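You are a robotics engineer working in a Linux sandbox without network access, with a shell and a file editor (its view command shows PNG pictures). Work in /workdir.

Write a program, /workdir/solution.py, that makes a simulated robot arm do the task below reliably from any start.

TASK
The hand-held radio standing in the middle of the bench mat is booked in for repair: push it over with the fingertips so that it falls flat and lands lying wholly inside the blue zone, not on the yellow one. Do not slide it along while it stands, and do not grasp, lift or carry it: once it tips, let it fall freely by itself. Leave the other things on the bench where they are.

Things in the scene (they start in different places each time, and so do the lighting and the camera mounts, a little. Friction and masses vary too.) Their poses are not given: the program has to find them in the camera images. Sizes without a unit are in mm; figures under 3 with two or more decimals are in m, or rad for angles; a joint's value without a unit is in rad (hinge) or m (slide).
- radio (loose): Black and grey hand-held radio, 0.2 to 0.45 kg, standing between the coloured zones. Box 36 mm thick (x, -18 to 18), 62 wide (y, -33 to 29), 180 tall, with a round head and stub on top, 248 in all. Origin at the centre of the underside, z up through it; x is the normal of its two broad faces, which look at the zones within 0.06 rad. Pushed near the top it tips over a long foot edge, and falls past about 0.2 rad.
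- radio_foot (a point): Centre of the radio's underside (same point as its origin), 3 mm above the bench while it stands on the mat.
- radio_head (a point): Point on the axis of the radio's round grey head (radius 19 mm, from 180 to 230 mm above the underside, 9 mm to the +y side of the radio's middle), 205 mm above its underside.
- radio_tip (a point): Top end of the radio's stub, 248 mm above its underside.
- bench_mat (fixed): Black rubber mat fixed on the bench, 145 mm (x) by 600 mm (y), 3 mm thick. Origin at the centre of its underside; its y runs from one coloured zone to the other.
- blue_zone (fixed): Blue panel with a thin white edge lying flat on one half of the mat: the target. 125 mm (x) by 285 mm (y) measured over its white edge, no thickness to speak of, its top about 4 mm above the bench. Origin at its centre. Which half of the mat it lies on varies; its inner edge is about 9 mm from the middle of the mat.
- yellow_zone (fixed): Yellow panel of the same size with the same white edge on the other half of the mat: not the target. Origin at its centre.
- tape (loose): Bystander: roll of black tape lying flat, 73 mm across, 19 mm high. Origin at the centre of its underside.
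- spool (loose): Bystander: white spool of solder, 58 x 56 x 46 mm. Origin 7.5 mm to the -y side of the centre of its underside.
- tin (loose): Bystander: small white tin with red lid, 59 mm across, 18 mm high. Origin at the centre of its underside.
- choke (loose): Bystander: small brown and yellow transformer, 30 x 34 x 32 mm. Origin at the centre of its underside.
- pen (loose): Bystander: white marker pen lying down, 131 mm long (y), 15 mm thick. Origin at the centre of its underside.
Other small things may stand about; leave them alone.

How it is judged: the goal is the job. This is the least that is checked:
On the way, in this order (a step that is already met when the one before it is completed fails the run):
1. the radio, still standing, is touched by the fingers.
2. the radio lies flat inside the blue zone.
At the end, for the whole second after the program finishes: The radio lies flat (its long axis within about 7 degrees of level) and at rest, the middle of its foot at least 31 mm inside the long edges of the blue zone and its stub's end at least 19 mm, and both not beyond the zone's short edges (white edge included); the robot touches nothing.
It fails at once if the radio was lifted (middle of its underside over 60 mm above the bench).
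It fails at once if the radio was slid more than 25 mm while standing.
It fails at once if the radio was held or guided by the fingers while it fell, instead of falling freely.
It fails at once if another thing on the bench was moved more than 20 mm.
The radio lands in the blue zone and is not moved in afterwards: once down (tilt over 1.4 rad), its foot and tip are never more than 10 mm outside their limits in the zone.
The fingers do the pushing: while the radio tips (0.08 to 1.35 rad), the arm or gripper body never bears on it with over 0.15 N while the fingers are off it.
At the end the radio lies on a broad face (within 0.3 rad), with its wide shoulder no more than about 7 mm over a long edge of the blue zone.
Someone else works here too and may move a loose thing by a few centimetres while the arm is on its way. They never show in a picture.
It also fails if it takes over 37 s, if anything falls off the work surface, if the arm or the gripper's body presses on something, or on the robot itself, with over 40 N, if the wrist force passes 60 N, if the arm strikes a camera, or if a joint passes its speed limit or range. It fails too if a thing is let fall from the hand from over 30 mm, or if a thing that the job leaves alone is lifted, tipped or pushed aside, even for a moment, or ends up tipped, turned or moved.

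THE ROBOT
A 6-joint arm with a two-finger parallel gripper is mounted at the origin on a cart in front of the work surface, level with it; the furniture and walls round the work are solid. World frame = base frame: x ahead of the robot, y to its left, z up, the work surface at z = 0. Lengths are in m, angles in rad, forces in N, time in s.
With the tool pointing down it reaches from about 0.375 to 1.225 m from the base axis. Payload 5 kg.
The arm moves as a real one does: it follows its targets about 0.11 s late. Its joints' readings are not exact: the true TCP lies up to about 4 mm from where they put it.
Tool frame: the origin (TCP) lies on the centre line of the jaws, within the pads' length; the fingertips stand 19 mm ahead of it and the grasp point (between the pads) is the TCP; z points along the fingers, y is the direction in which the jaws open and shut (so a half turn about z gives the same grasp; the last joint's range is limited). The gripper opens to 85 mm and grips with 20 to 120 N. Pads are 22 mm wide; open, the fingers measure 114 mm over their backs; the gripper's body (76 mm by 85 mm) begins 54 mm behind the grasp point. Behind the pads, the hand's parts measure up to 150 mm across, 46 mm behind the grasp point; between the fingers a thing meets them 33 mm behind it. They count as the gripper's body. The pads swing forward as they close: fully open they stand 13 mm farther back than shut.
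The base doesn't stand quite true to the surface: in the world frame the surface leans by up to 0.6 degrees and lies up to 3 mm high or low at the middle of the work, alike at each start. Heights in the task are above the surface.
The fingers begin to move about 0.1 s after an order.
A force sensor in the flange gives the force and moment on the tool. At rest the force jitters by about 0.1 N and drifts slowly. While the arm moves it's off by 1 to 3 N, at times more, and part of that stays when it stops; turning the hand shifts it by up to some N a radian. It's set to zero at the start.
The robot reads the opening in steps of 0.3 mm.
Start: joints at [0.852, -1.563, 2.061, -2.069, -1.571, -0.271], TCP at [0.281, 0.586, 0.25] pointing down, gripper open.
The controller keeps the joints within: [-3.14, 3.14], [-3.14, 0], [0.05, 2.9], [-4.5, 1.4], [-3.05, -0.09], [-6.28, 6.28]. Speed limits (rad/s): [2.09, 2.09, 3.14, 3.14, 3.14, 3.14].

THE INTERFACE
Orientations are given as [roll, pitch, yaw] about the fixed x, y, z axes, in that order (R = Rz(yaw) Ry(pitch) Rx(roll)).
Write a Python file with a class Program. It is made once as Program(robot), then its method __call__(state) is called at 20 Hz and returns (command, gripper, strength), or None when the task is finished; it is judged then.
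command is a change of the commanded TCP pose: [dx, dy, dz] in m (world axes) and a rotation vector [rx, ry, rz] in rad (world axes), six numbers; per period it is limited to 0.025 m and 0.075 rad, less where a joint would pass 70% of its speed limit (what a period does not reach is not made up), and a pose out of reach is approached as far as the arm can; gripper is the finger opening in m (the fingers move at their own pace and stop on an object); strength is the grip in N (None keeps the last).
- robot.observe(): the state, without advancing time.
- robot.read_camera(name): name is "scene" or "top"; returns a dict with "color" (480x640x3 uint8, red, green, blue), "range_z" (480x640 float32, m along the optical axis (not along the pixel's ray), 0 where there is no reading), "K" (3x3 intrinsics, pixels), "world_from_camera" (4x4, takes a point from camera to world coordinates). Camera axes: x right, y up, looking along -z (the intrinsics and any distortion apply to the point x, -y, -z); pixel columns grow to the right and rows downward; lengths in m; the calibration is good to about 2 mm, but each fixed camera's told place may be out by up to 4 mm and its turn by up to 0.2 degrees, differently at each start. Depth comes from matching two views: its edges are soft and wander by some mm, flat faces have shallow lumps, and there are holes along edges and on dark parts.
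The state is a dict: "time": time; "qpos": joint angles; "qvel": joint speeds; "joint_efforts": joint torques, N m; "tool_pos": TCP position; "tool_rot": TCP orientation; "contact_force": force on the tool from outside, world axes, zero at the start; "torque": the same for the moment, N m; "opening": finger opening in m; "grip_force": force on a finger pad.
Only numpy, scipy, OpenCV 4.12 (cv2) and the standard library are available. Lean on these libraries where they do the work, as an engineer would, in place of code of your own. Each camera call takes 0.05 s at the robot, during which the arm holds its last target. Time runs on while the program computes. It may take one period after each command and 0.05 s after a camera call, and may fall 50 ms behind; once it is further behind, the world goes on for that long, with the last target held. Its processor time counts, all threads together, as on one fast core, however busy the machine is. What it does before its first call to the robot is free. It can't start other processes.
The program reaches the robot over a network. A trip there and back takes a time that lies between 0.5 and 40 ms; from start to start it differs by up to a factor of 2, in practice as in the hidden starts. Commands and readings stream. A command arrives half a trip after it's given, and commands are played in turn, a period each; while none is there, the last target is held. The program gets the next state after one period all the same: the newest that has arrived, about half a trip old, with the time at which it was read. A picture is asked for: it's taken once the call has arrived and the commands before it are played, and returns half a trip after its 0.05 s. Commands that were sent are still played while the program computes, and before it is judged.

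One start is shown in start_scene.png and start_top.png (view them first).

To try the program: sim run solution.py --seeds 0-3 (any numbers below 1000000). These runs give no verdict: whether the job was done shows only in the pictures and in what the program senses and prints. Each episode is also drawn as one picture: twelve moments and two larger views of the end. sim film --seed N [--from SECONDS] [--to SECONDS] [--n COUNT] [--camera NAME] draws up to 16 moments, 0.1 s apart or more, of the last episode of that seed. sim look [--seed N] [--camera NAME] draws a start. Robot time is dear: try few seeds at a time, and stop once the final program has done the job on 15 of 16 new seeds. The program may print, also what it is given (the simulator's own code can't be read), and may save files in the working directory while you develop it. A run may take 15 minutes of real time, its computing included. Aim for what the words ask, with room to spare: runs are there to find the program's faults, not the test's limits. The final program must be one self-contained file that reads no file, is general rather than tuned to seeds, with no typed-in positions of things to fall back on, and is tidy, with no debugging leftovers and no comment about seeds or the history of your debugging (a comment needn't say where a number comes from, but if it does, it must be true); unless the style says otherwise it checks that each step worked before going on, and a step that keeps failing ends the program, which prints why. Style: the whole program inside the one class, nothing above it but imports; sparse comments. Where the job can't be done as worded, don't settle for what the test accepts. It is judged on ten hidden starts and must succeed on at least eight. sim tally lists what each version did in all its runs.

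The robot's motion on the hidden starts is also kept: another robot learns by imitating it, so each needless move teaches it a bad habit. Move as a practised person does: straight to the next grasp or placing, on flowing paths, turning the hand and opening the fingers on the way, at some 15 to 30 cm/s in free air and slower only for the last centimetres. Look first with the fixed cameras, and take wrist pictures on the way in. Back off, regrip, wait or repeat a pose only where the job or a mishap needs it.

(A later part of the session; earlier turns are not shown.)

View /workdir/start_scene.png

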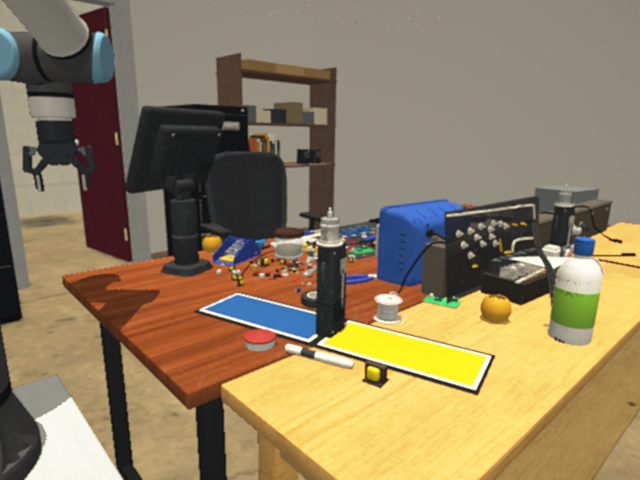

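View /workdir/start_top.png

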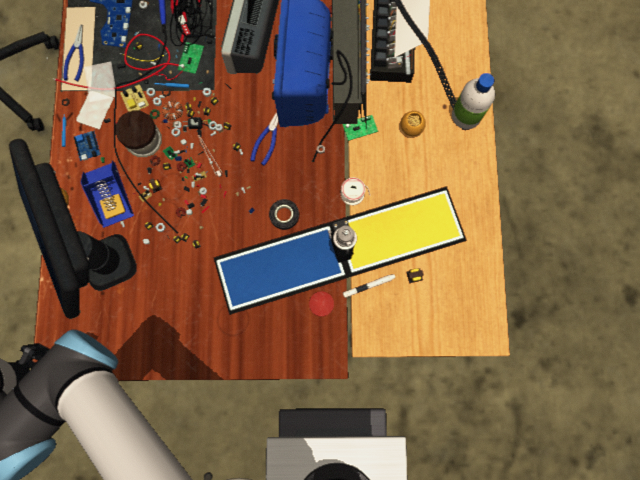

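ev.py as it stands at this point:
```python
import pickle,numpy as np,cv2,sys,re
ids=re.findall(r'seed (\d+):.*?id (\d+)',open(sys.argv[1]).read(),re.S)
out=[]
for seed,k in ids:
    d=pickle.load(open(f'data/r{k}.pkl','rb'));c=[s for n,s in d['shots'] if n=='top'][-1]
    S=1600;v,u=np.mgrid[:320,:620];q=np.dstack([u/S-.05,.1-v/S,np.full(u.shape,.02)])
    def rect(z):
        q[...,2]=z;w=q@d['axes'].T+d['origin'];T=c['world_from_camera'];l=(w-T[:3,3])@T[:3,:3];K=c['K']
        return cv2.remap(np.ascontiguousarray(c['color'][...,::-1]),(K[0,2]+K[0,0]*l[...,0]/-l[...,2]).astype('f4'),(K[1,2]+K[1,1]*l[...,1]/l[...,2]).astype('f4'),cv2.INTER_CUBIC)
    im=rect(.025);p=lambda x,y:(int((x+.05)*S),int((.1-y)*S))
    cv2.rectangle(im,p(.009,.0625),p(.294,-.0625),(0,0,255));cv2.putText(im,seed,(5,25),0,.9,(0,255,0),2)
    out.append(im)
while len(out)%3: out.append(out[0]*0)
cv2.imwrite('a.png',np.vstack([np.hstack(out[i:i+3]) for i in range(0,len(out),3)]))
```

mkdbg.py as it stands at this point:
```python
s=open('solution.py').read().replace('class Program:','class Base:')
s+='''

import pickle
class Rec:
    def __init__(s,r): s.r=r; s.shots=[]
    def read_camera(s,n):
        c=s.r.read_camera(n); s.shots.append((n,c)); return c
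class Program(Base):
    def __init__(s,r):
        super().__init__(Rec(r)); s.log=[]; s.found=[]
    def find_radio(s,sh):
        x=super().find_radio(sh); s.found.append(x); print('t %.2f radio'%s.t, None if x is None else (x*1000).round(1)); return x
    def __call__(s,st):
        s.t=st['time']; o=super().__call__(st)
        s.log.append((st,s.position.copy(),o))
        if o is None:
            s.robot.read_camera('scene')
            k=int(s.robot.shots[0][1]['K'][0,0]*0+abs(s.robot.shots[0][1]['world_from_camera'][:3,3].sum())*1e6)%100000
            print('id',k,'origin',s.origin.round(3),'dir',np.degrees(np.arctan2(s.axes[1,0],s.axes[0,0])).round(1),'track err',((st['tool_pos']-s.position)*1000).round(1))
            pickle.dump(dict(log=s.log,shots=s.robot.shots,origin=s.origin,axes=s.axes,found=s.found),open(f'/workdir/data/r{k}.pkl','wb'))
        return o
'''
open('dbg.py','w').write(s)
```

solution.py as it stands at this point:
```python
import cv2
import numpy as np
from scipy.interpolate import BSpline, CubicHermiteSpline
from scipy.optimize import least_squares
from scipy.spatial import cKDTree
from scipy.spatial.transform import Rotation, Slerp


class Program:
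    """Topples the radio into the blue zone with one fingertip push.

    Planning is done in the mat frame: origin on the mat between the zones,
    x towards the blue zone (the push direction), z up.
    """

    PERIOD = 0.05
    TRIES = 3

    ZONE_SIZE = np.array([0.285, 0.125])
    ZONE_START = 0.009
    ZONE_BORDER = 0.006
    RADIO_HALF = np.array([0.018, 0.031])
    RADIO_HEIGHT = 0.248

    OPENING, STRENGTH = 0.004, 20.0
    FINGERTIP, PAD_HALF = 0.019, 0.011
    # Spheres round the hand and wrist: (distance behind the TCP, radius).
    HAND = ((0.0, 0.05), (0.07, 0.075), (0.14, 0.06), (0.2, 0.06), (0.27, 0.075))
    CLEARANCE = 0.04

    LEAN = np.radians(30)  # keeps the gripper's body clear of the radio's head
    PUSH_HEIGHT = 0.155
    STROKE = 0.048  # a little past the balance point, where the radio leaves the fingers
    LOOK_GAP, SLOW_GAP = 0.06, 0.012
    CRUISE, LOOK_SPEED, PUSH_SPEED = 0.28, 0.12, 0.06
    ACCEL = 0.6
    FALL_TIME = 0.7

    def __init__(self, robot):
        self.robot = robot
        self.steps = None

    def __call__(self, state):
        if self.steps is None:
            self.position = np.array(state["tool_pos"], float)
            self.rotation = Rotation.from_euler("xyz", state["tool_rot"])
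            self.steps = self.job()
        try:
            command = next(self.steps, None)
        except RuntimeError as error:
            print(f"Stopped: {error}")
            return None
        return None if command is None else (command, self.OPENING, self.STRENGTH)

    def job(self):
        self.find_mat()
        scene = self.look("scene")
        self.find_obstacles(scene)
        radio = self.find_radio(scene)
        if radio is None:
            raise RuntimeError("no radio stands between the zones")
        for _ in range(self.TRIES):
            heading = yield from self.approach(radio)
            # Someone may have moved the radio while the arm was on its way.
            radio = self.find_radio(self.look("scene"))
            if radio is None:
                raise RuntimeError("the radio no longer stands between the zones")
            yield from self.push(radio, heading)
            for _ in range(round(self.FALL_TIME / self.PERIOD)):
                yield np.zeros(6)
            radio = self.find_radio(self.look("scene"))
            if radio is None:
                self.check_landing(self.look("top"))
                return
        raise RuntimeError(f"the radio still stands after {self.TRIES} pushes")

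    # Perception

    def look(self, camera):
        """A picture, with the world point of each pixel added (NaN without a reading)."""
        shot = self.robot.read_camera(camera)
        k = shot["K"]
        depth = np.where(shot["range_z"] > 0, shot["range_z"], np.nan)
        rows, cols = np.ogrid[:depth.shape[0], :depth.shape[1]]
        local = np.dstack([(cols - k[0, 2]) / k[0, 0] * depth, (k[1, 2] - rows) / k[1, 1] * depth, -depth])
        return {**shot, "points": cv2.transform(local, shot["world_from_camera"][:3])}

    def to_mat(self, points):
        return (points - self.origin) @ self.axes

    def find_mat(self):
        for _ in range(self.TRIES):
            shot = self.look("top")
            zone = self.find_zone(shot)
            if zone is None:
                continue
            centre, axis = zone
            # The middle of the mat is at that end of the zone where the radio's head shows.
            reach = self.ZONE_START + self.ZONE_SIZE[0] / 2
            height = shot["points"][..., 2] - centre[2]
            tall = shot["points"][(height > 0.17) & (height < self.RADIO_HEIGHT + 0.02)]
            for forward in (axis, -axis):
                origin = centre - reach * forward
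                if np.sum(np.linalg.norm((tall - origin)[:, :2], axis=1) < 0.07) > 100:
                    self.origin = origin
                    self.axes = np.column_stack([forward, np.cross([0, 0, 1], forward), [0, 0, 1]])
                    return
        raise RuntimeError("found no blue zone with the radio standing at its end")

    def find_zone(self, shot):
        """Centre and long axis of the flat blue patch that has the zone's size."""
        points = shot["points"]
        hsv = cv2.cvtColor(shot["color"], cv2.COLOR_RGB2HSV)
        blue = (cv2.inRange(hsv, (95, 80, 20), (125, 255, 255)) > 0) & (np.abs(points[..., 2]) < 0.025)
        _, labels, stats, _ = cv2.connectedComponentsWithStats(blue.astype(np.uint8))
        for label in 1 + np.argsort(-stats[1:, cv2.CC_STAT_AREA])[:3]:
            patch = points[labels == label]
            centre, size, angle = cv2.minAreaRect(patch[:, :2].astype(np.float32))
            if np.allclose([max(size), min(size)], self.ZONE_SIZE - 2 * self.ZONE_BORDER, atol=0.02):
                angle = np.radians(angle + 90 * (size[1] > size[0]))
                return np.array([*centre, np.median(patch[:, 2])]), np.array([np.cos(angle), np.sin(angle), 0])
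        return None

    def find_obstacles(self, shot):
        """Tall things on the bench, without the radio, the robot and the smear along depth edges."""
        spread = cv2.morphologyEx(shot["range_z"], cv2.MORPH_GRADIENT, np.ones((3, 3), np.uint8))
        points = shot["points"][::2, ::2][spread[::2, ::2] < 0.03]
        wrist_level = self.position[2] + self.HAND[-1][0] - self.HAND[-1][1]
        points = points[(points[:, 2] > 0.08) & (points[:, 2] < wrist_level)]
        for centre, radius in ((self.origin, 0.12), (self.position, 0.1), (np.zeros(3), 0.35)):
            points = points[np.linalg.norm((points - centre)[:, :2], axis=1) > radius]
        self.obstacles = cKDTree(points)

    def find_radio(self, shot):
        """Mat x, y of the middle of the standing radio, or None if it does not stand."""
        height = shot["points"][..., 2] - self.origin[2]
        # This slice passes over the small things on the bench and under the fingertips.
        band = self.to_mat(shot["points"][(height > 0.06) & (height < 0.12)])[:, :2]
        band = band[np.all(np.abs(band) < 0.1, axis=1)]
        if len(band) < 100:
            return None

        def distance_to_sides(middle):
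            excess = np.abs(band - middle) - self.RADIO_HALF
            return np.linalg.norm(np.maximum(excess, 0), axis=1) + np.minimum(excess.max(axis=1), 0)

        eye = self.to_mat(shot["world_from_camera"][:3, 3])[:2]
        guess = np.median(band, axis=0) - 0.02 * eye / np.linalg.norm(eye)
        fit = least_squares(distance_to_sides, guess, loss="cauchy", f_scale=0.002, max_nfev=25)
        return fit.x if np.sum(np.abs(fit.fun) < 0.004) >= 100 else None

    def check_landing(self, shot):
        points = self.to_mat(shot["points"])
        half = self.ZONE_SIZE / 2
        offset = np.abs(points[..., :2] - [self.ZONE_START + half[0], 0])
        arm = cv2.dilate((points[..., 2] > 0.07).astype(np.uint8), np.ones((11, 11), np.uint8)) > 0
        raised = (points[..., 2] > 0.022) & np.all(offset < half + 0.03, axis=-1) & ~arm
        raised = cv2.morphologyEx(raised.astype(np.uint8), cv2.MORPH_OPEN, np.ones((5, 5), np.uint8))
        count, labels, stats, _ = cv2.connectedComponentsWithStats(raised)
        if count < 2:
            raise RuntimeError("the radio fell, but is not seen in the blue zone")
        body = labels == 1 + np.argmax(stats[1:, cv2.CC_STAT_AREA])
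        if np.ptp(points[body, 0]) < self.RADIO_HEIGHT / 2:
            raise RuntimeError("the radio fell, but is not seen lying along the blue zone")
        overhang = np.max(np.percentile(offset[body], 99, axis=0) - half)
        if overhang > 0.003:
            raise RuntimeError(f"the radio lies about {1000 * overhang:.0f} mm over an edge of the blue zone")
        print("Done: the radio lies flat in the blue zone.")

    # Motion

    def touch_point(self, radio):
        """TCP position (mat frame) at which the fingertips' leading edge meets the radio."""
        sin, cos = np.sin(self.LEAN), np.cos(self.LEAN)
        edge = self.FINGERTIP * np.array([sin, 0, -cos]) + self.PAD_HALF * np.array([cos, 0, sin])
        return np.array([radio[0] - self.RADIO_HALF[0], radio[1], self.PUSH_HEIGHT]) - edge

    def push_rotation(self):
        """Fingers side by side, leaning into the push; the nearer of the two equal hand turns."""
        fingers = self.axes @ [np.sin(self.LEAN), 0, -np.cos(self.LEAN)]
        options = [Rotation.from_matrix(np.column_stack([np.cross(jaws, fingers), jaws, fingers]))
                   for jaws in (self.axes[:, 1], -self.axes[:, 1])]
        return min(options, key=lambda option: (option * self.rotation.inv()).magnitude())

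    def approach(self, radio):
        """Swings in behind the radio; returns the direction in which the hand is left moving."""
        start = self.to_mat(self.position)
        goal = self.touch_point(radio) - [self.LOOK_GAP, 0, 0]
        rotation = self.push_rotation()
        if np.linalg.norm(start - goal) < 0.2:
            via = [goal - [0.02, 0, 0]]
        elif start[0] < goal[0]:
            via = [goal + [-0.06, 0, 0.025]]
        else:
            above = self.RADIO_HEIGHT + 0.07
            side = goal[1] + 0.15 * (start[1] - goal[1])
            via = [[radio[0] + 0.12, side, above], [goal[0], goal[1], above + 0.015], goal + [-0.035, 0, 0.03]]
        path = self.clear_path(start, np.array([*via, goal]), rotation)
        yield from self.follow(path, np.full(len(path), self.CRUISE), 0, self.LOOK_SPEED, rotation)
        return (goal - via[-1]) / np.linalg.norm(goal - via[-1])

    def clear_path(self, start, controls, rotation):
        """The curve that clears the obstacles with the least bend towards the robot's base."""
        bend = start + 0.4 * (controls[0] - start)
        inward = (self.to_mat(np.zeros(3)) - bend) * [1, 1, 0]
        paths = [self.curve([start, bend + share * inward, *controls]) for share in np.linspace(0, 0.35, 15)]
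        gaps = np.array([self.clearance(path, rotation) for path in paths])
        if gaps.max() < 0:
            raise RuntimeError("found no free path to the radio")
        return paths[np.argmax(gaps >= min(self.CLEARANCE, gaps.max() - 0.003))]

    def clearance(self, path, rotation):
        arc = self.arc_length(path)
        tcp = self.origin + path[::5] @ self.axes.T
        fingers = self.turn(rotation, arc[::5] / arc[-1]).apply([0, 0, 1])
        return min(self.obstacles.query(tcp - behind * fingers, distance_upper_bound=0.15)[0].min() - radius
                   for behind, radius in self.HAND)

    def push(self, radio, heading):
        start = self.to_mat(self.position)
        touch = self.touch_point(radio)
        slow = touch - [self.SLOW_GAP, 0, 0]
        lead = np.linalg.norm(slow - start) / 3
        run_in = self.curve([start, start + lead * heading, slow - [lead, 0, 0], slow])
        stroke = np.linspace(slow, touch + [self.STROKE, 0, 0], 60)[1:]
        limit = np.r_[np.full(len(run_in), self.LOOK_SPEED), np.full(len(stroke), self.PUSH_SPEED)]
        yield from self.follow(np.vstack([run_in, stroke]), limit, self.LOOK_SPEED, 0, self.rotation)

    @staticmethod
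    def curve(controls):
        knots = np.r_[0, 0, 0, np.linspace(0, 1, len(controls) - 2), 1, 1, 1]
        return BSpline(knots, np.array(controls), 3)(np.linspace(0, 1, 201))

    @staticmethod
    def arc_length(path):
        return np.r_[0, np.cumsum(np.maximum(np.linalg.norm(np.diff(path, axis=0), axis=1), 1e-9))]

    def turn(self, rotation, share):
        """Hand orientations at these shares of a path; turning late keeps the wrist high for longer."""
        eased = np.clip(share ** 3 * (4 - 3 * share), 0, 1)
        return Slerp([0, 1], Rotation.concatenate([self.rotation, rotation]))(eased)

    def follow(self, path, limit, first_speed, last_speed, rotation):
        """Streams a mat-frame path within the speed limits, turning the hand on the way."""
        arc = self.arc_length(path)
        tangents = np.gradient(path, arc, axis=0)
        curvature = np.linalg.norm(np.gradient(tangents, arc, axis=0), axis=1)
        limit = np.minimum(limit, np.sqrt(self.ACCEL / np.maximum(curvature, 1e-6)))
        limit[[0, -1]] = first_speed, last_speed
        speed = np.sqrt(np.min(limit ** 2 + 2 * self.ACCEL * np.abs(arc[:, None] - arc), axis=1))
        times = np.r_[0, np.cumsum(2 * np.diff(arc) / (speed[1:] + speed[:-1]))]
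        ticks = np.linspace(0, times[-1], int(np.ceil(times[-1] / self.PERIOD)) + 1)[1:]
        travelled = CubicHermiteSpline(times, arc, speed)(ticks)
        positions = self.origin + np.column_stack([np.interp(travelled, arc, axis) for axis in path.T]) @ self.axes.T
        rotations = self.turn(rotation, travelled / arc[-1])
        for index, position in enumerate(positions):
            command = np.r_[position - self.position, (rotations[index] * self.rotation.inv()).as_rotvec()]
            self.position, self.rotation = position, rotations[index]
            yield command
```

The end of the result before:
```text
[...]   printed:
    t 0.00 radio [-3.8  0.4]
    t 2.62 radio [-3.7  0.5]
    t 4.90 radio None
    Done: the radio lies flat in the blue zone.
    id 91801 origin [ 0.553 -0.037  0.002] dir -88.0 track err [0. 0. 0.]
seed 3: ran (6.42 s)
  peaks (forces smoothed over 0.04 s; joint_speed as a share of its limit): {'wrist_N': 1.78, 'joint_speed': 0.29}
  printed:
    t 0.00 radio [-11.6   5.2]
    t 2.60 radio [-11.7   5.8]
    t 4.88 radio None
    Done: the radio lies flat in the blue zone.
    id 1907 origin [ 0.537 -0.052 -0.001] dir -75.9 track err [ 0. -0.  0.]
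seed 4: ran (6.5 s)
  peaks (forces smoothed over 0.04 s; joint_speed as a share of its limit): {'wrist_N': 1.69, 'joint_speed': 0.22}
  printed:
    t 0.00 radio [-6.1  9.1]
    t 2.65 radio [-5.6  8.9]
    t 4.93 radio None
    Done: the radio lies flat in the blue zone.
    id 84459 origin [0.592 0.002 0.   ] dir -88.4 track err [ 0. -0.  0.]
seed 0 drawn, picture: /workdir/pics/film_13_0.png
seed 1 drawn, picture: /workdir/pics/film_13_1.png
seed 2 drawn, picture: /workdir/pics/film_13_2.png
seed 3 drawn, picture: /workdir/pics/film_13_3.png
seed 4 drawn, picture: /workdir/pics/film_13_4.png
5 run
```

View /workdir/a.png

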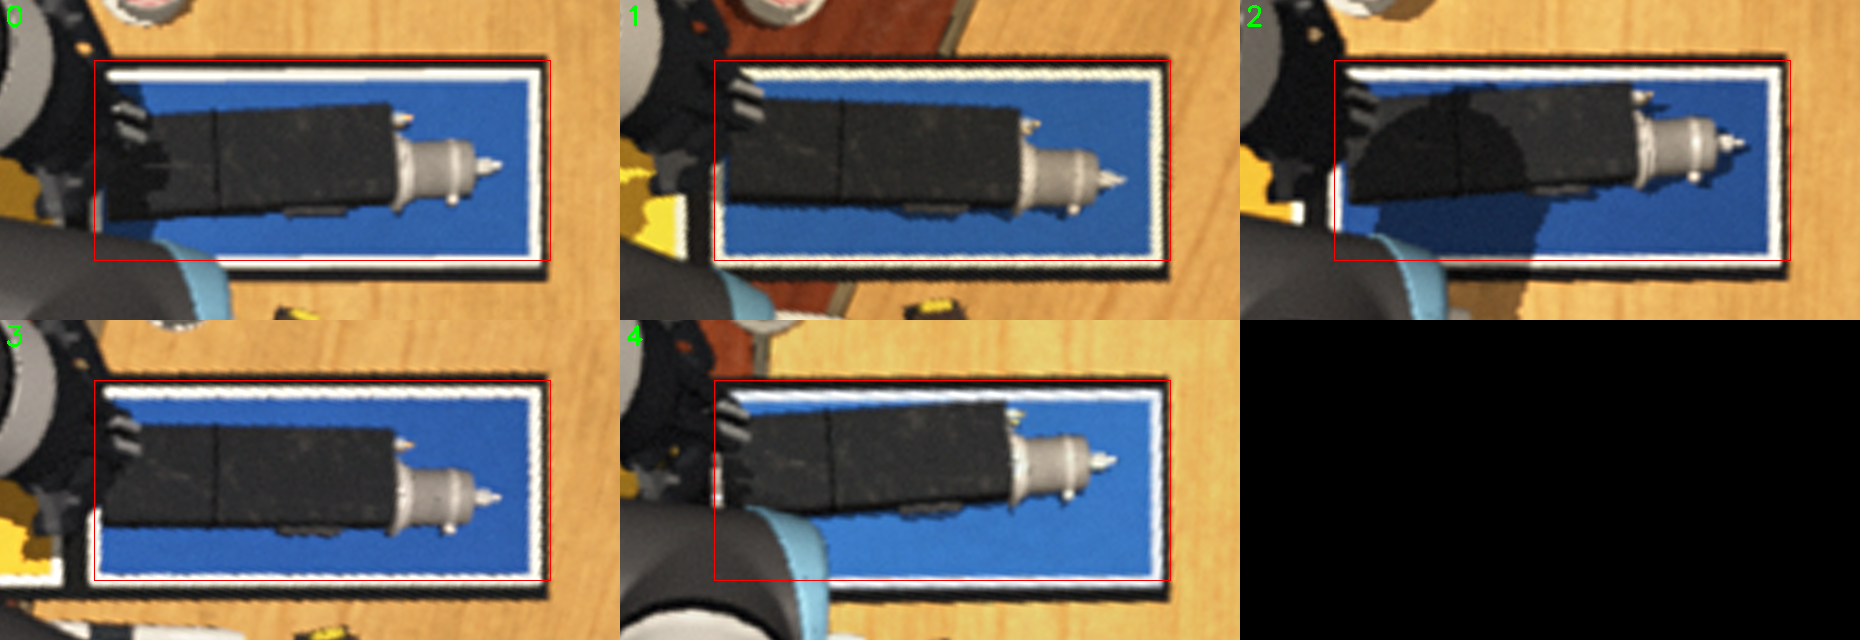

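```bash
cd /workdir; sim film --seed 1 --from 2.7 --to 4.3 --n 16 --camera scene; ls -t pics | head -2
```

```text
picture: /workdir/pics/part_0_1.png
part_0_1.png
film_13_4.png
```

View /workdir/pics/part_0_1.png

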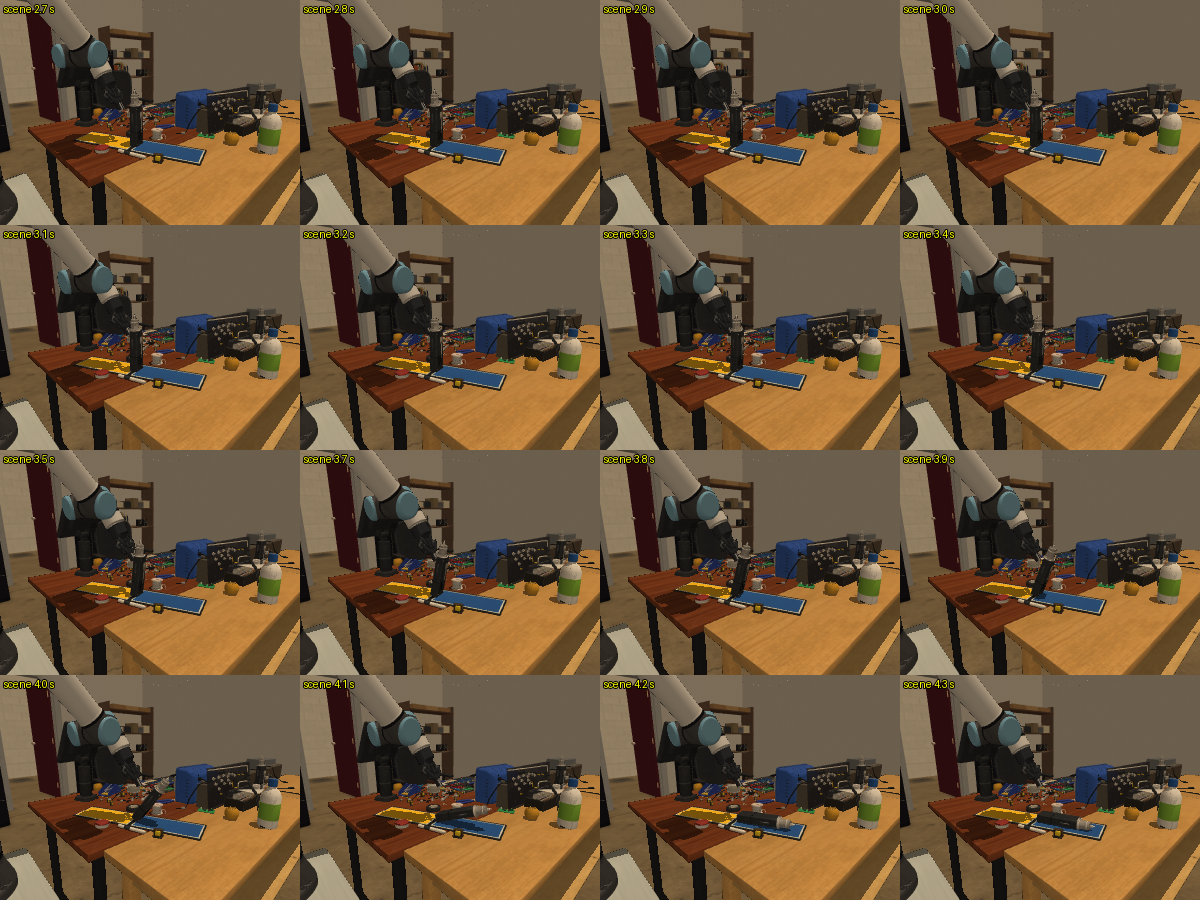

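```bash
cd /workdir; sed -i 's/STROKE = 0.048 .*/STROKE = 0.054  # past the balance point, where the radio leaves the fingers, with room for camera error/; s/LOOK_GAP, SLOW_GAP = 0.06, 0.012/LOOK_GAP, SLOW_GAP = 0.06, 0.015/; s/FALL_TIME = 0.7/FALL_TIME = 0.6/' solution.py
python3 mkdbg.py; sim run dbg.py --seeds 100-108 | grep -v drawn | tee o2.txt; python3 ev.py o2.txt
```

View /workdir/a.png

```text
seed 100: ran (7.54 s)
  peaks (forces smoothed over 0.04 s; joint_speed as a share of its limit): {'wrist_N': 1.78, 'joint_speed': 0.34}
  printed:
    t 0.00 radio [ 1.  -5.9]
    t 3.68 radio [ 0.5 -5.3]
    t 6.02 radio None
    Done: the radio lies flat in the blue zone.
    id 74418 origin [ 0.587  0.013 -0.007] dir 90.9 track err [ 0. -0.  0.]
seed 101: ran (6.42 s)
  peaks (forces smoothed over 0.04 s; joint_speed as a share of its limit): {'wrist_N': 1.81, 'joint_speed': 0.27}
  printed:
    t 0.00 radio [-8.9 -2.4]
    t 2.60 radio [-8.7 -2.4]
    t 4.88 radio None
    Done: the radio lies flat in the blue zone.
    id 8742 origin [ 0.597 -0.023  0.003] dir -75.8 track err [-0. -0. -0.]
seed 102: ran (6.27 s)
  peaks (forces smoothed over 0.04 s; joint_speed as a share of its limit): {'wrist_N': 1.81, 'joint_speed': 0.24}
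  printed:
    t 0.00 radio [-1.4 -3.6]
    t 2.43 radio [ 0.2 -3.8]
    t 4.75 radio None
    Done: the radio lies flat in the blue zone.
    id 7535 origin [0.547 0.018 0.003] dir -82.9 track err [ 0. -0.  0.]
seed 103: ran (7.73 s)
  peaks (forces smoothed over 0.04 s; joint_speed as a share of its limit): {'wrist_N': 1.83, 'joint_speed': 0.36}
  printed:
    t 0.00 radio [-11.3   0.6]
    t 3.84 radio [-11.3   0.6]
    t 6.17 radio None
    Done: the radio lies flat in the blue zone.
    id 77719 origin [ 0.554 -0.041 -0.001] dir 110.7 track err [ 0. -0. -0.]
seed 104: ran (7.52 s)
  peaks (forces smoothed over 0.04 s; joint_speed as a share of its limit): {'wrist_N': 1.76, 'joint_speed': 0.32}
  printed:
    t 0.00 radio [ -0.2 -12.3]
    t 3.65 radio [ -0.7 -12.7]
    t 5.98 radio None
    Done: the radio lies flat in the blue zone.
    id 32922 origin [ 0.584  0.035 -0.001] dir 93.3 track err [0. 0. 0.]
seed 105: ran (6.23 s)
  peaks (forces smoothed over 0.04 s; joint_speed as a share of its limit): {'wrist_N': 1.75, 'joint_speed': 0.26}
  printed:
    t 0.00 radio [ 4.6 -8.1]
    t 2.34 radio [ 5.4 -7.8]
    t 4.67 radio None
    Done: the radio lies flat in the blue zone.
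    id 5721 origin [0.579 0.095 0.003] dir -78.2 track err [-0. -0. -0.]
seed 106: ran (7.85 s)
  peaks (forces smoothed over 0.04 s; joint_speed as a share of its limit): {'wrist_N': 1.78, 'joint_speed': 0.34}
  printed:
    t 0.00 radio [1.5 0.6]
    t 4.03 radio [2.1 0.9]
    t 6.34 radio None
    Done: the radio lies flat in the blue zone.
    id 28994 origin [ 0.596 -0.086  0.003] dir 101.0 track err [0. 0. 0.]
seed 107: ran (6.37 s)
  peaks (forces smoothed over 0.04 s; joint_speed as a share of its limit): {'wrist_N': 1.77, 'joint_speed': 0.3}
  printed:
    t 0.00 radio [-6.3 -3.2]
    t 2.55 radio [-7.4 -3.1]
    t 4.83 radio None
    Done: the radio lies flat in the blue zone.
    id 56916 origin [ 0.578 -0.008 -0.005] dir -72.2 track err [-0.  0. -0.]
seed 108: ran (6.43 s)
  peaks (forces smoothed over 0.04 s; joint_speed as a share of its limit): {'wrist_N': 1.76, 'joint_speed': 0.24}
  printed:
    t 0.00 radio [-10.7  -2.2]
    t 2.54 radio [-9.4 -2.1]
    t 4.88 radio None
    Done: the radio lies flat in the blue zone.
    id 55481 origin [0.59  0.02  0.001] dir -81.5 track err [-0. -0. -0.]
9 run
```

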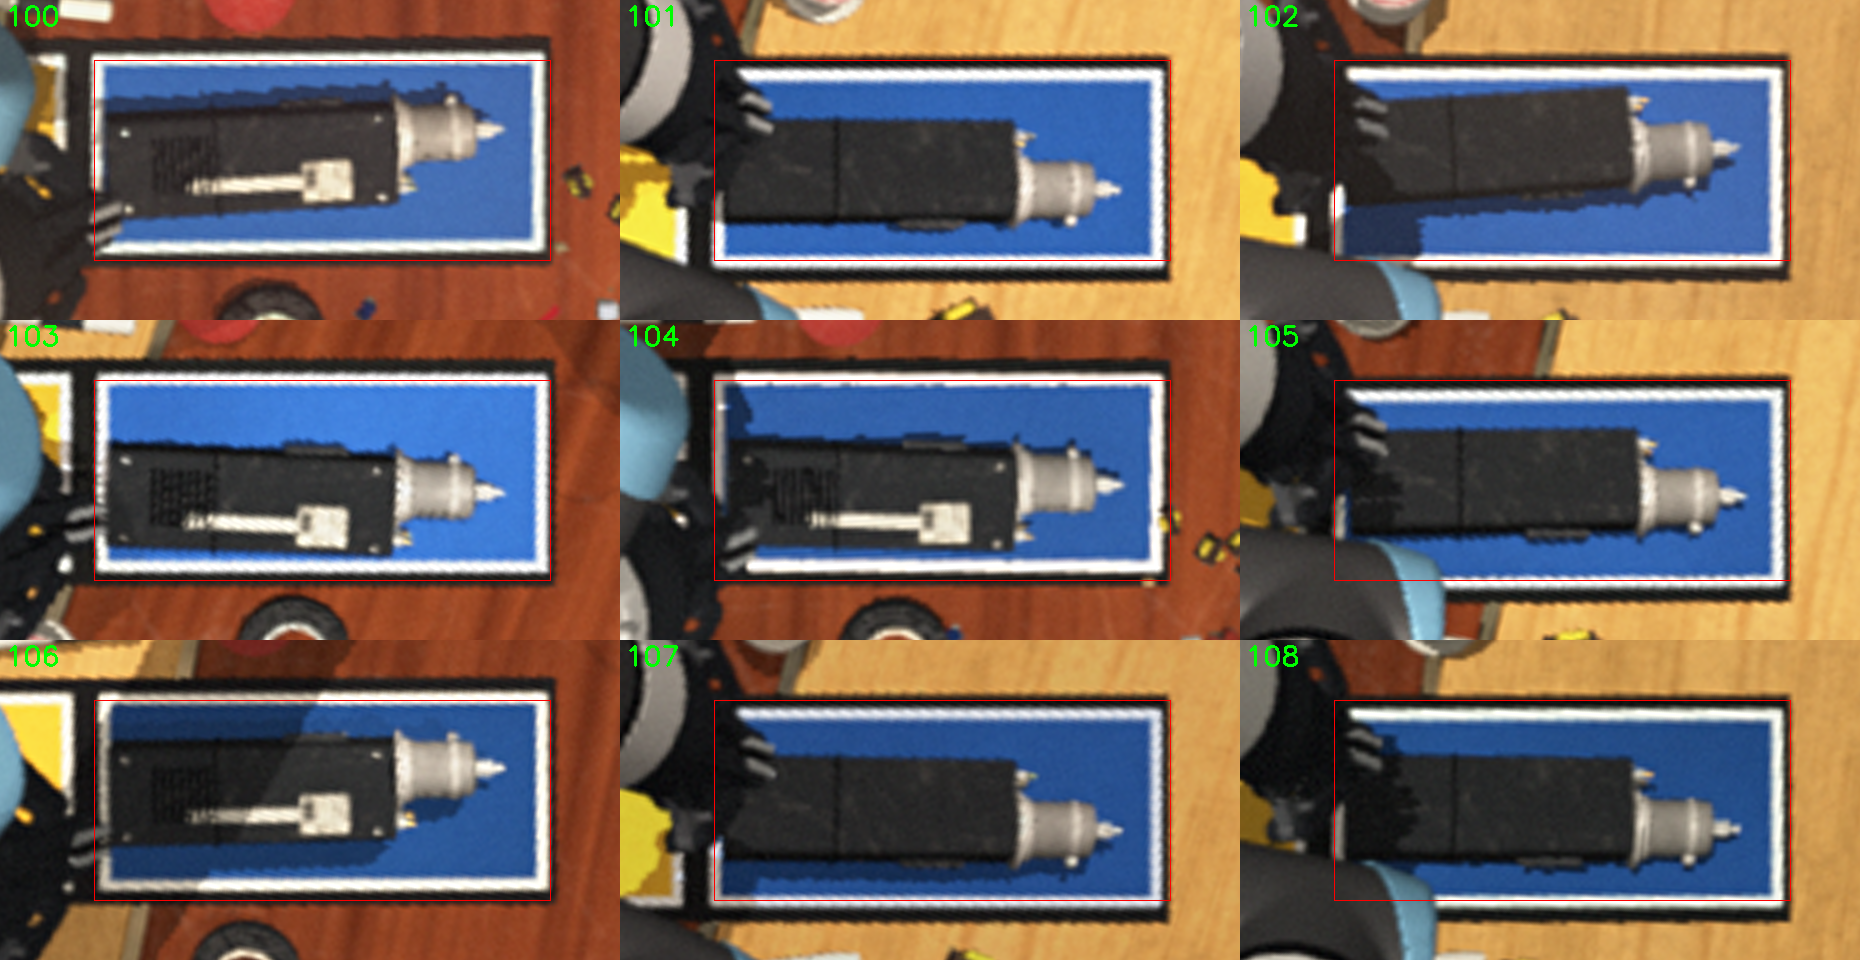

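```bash
cd /workdir; cat > t3.py <<'E'
import pickle,numpy as np,cv2,re
ids=re.findall(r'seed (\d+):.*?id (\d+)',open('o1.txt').read()+open('o2.txt').read(),re.S)
out=[]
for seed,k in ids:
    d=pickle.load(open(f'data/r{k}.pkl','rb'));sc=[s['color'] for n,s in d['shots'] if n=='scene']
    out.append(cv2.resize(np.clip(cv2.absdiff(sc[0],sc[-1]).astype(int)*2,0,255).astype('u1')[220:420,180:520],None,fx=1.35,fy=1.35))
    if seed in('100','101'):
        t=np.array([s['time'] for s,_,_ in d['log']]);p=np.array([s['tool_pos'] for s,_,_ in d['log']])
        print((np.linalg.norm(np.diff(p,axis=0),axis=1)/np.maximum(np.diff(t),1e-3)*100).round().astype(int), np.diff(t).max())
while len(out)%4: out.append(out[0]*0)
cv2.imwrite('b.png',np.vstack([np.hstack(out[i:i+4]) for i in range(0,len(out),4)]))
E
python3 t3.py
python3 - <<'E'
s=open('dbg.py').read()
s=s.replace("x=super().find_radio(sh);","x=super().find_radio(sh); x=x+[-.02,.03] if not s.found else x; s.STROKE=0.015 if len(s.found)<2 else Base.STROKE;")
open('dbg2.py','w').write(s)
E
sim run dbg2.py --seeds 100-101 | tee o3.txt; python3 ev.py o3.txt
```

View /workdir/b.png

View /workdir/a.png

```text
[ 0  0  1  3  6  9 12 15 18 21 23 26 27 28 28 28 28 28 28 28 28 28 28 28
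 28 28 28 28 28 28 28 28 28 28 28 28 28 28 28 28 28 28 28 28 28 28 28 28
 28 28 28 28 28 28 28 28 28 27 26 25 25 25 26 26 26 25 24 22 21 19 18 13
  5  7  9 10 11 11 12 11 10  8  7  6  6  6  6  6  6  6  6  6  6  6  6  6
  6  6  6  6  6  6  6  6  4  3  1  1  0  0  0  0  0  0  0  0] 0.1833
[ 0  0  1  3  6  9 12 15 18 21 24 26 27 28 28 28 28 28 28 28 28 28 28 28
 28 28 28 28 28 28 28 28 28 28 28 28 28 28 28 28 28 28 28 28 28 27 26 24
 21 14  6  8 10 11 12 12 12 11  9  8  7  6  6  6  6  6  6  6  6  6  6  6
  6  6  6  6  6  6  6  6  6  5  3  1  1  0  0  0  0  0  0  0  0] 0.2
seed 100: ran (10.29 s)
  peaks (forces smoothed over 0.04 s; joint_speed as a share of its limit): {'wrist_N': 1.79, 'joint_speed': 0.35}
  printed:
    t 0.00 radio [-19.   24.1]
    t 3.68 radio [ 0.5 -5.3]
    t 5.57 radio [ 2.1 -4.5]
    t 6.49 radio [ 0.9 -5.7]
    t 8.77 radio None
    Done: the radio lies flat in the blue zone.
    id 74418 origin [ 0.587  0.013 -0.007] dir 90.9 track err [-0.  0. -0.]
seed 101: ran (9.19 s)
  peaks (forces smoothed over 0.04 s; joint_speed as a share of its limit): {'wrist_N': 1.8, 'joint_speed': 0.26}
  printed:
    t 0.00 radio [-28.9  27.6]
    t 2.60 radio [-8.7 -2.4]
    t 4.48 radio [-4.  -1.2]
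    t 5.42 radio [-9.1 -1.9]
    t 7.65 radio None
    Done: the radio lies flat in the blue zone.
    id 8742 origin [ 0.597 -0.023  0.003] dir -75.8 track err [-0.  0. -0.]
seed 100 drawn, picture: /workdir/pics/film_24_100.png
seed 101 drawn, picture: /workdir/pics/film_24_101.png
2 run
```

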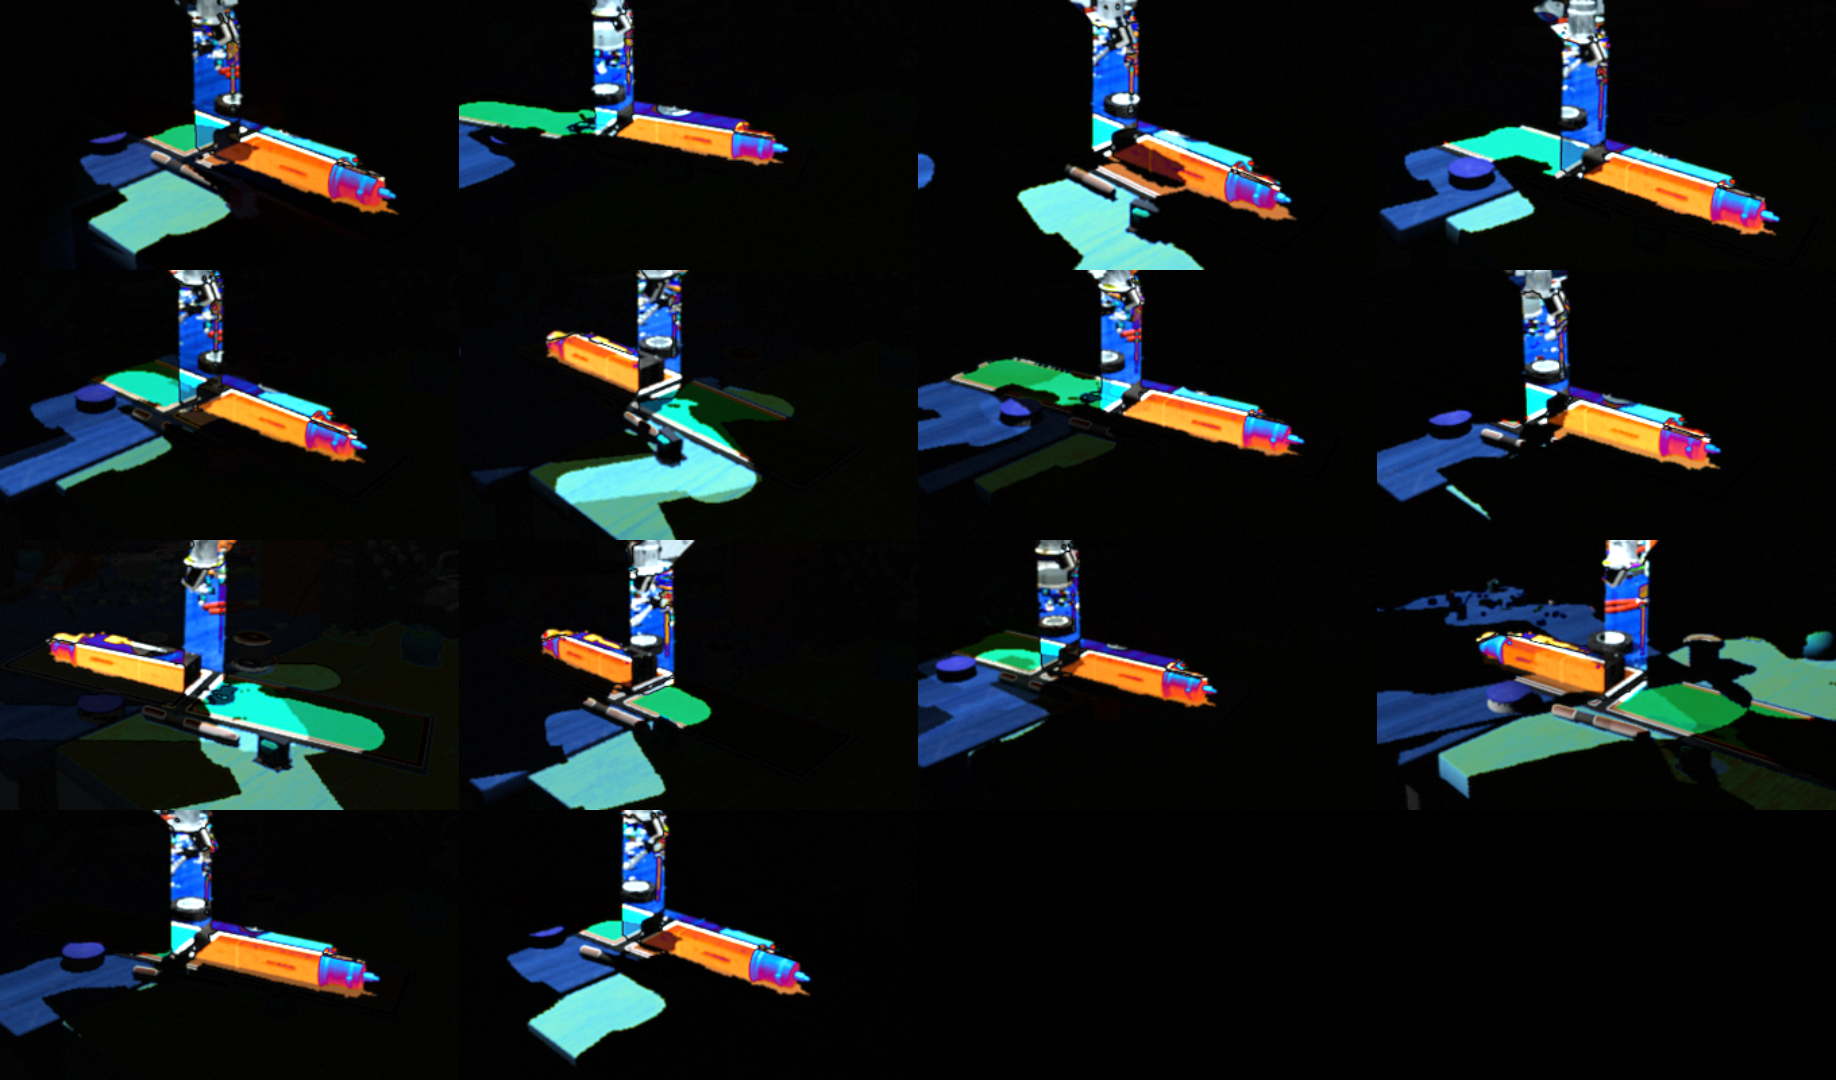

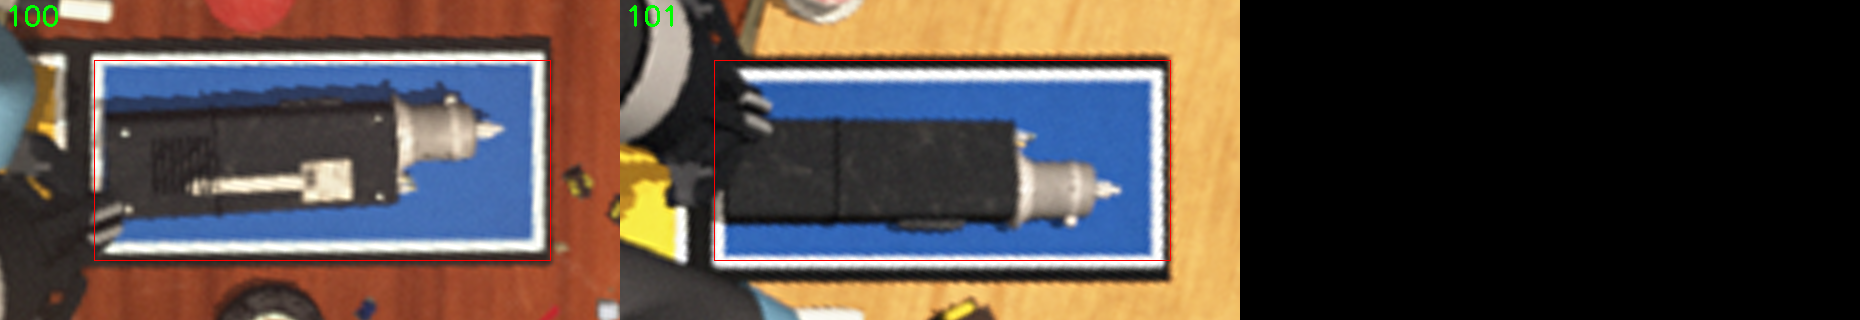

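```bash
cd /workdir; sim run solution.py --seeds 2000-2006 | tee o4.txt | grep -v drawn; python3 - <<'E'
import re,cv2,numpy as np
o=[cv2.resize(cv2.imread(f)[-450:,:600][120:370,100:500],None,fx=1.55,fy=1.55,interpolation=cv2.INTER_CUBIC) for f in re.findall(r'picture: (\S+)',open('o4.txt').read())]
while len(o)%3:o.append(o[0]*0)
cv2.imwrite('a.png',np.vstack([np.hstack(o[i:i+3]) for i in range(0,len(o),3)]))
E
sim tally
```

View /workdir/a.png

```text
seed 2000: ran (7.38 s)
  peaks (forces smoothed over 0.04 s; joint_speed as a share of its limit): {'wrist_N': 1.78, 'joint_speed': 0.32}
  printed:
    Done: the radio lies flat in the blue zone.
seed 2001: ran (6.44 s)
  peaks (forces smoothed over 0.04 s; joint_speed as a share of its limit): {'wrist_N': 1.77, 'joint_speed': 0.34}
  printed:
    Done: the radio lies flat in the blue zone.
seed 2002: ran (6.21 s)
  peaks (forces smoothed over 0.04 s; joint_speed as a share of its limit): {'wrist_N': 1.6, 'joint_speed': 0.22}
  printed:
    Done: the radio lies flat in the blue zone.
seed 2003: ran (7.27 s)
  peaks (forces smoothed over 0.04 s; joint_speed as a share of its limit): {'wrist_N': 1.81, 'joint_speed': 0.35}
  printed:
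    Done: the radio lies flat in the blue zone.
seed 2004: ran (6.44 s)
  peaks (forces smoothed over 0.04 s; joint_speed as a share of its limit): {'wrist_N': 1.78, 'joint_speed': 0.29}
  printed:
    Done: the radio lies flat in the blue zone.
seed 2005: ran (7.52 s)
  peaks (forces smoothed over 0.04 s; joint_speed as a share of its limit): {'wrist_N': 1.8, 'joint_speed': 0.33}
  printed:
    Done: the radio lies flat in the blue zone.
seed 2006: ran (7.56 s)
  peaks (forces smoothed over 0.04 s; joint_speed as a share of its limit): {'wrist_N': 1.79, 'joint_speed': 0.33}
  printed:
    Done: the radio lies flat in the blue zone.
7 run
version 1, probe.py: 6 runs, on seeds 0-5; peak wrist force 0 N, highest fall 0 mm, largest shift of a thing to be left alone 0 mm
version 2, dbg.py: 2 runs, on seeds 4-5; peak wrist force 48 N, highest fall 0 mm, largest shift of a thing to be left alone 0 mm
version 3, dbg.py: 5 runs, on seeds 0-4; peak wrist force 2 N, highest fall 0 mm, largest shift of a thing to be left alone 0 mm
version 4, dbg.py: 9 runs, on seeds 100-108; peak wrist force 2 N, highest fall 0 mm, largest shift of a thing to be left alone 0 mm
version 5, dbg2.py: 2 runs, on seeds 100-101; peak wrist force 2 N, highest fall 0 mm, largest shift of a thing to be left alone 0 mm
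version 6, solution.py as it stands: 7 runs, on seeds 2000-2006; peak wrist force 2 N, highest fall 0 mm, largest shift of a thing to be left alone 0 mm
```

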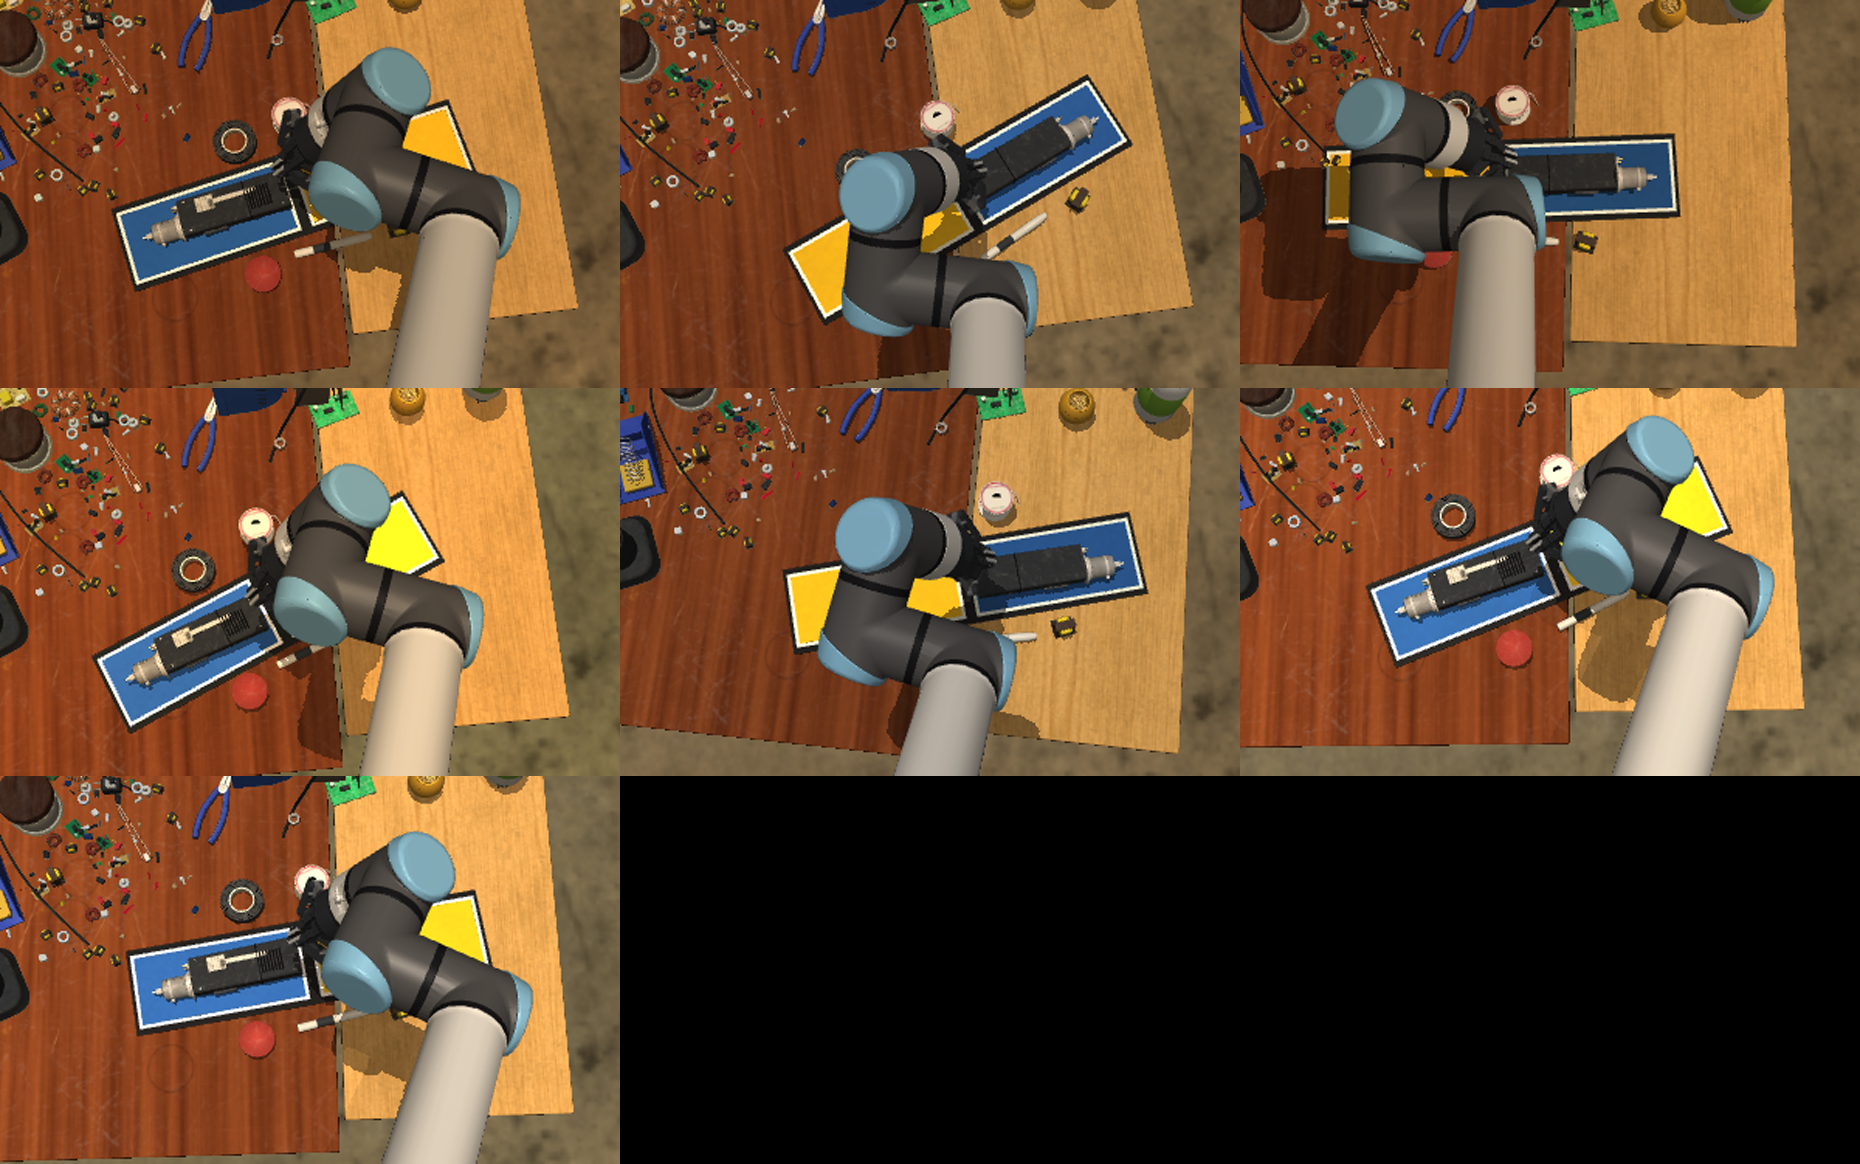

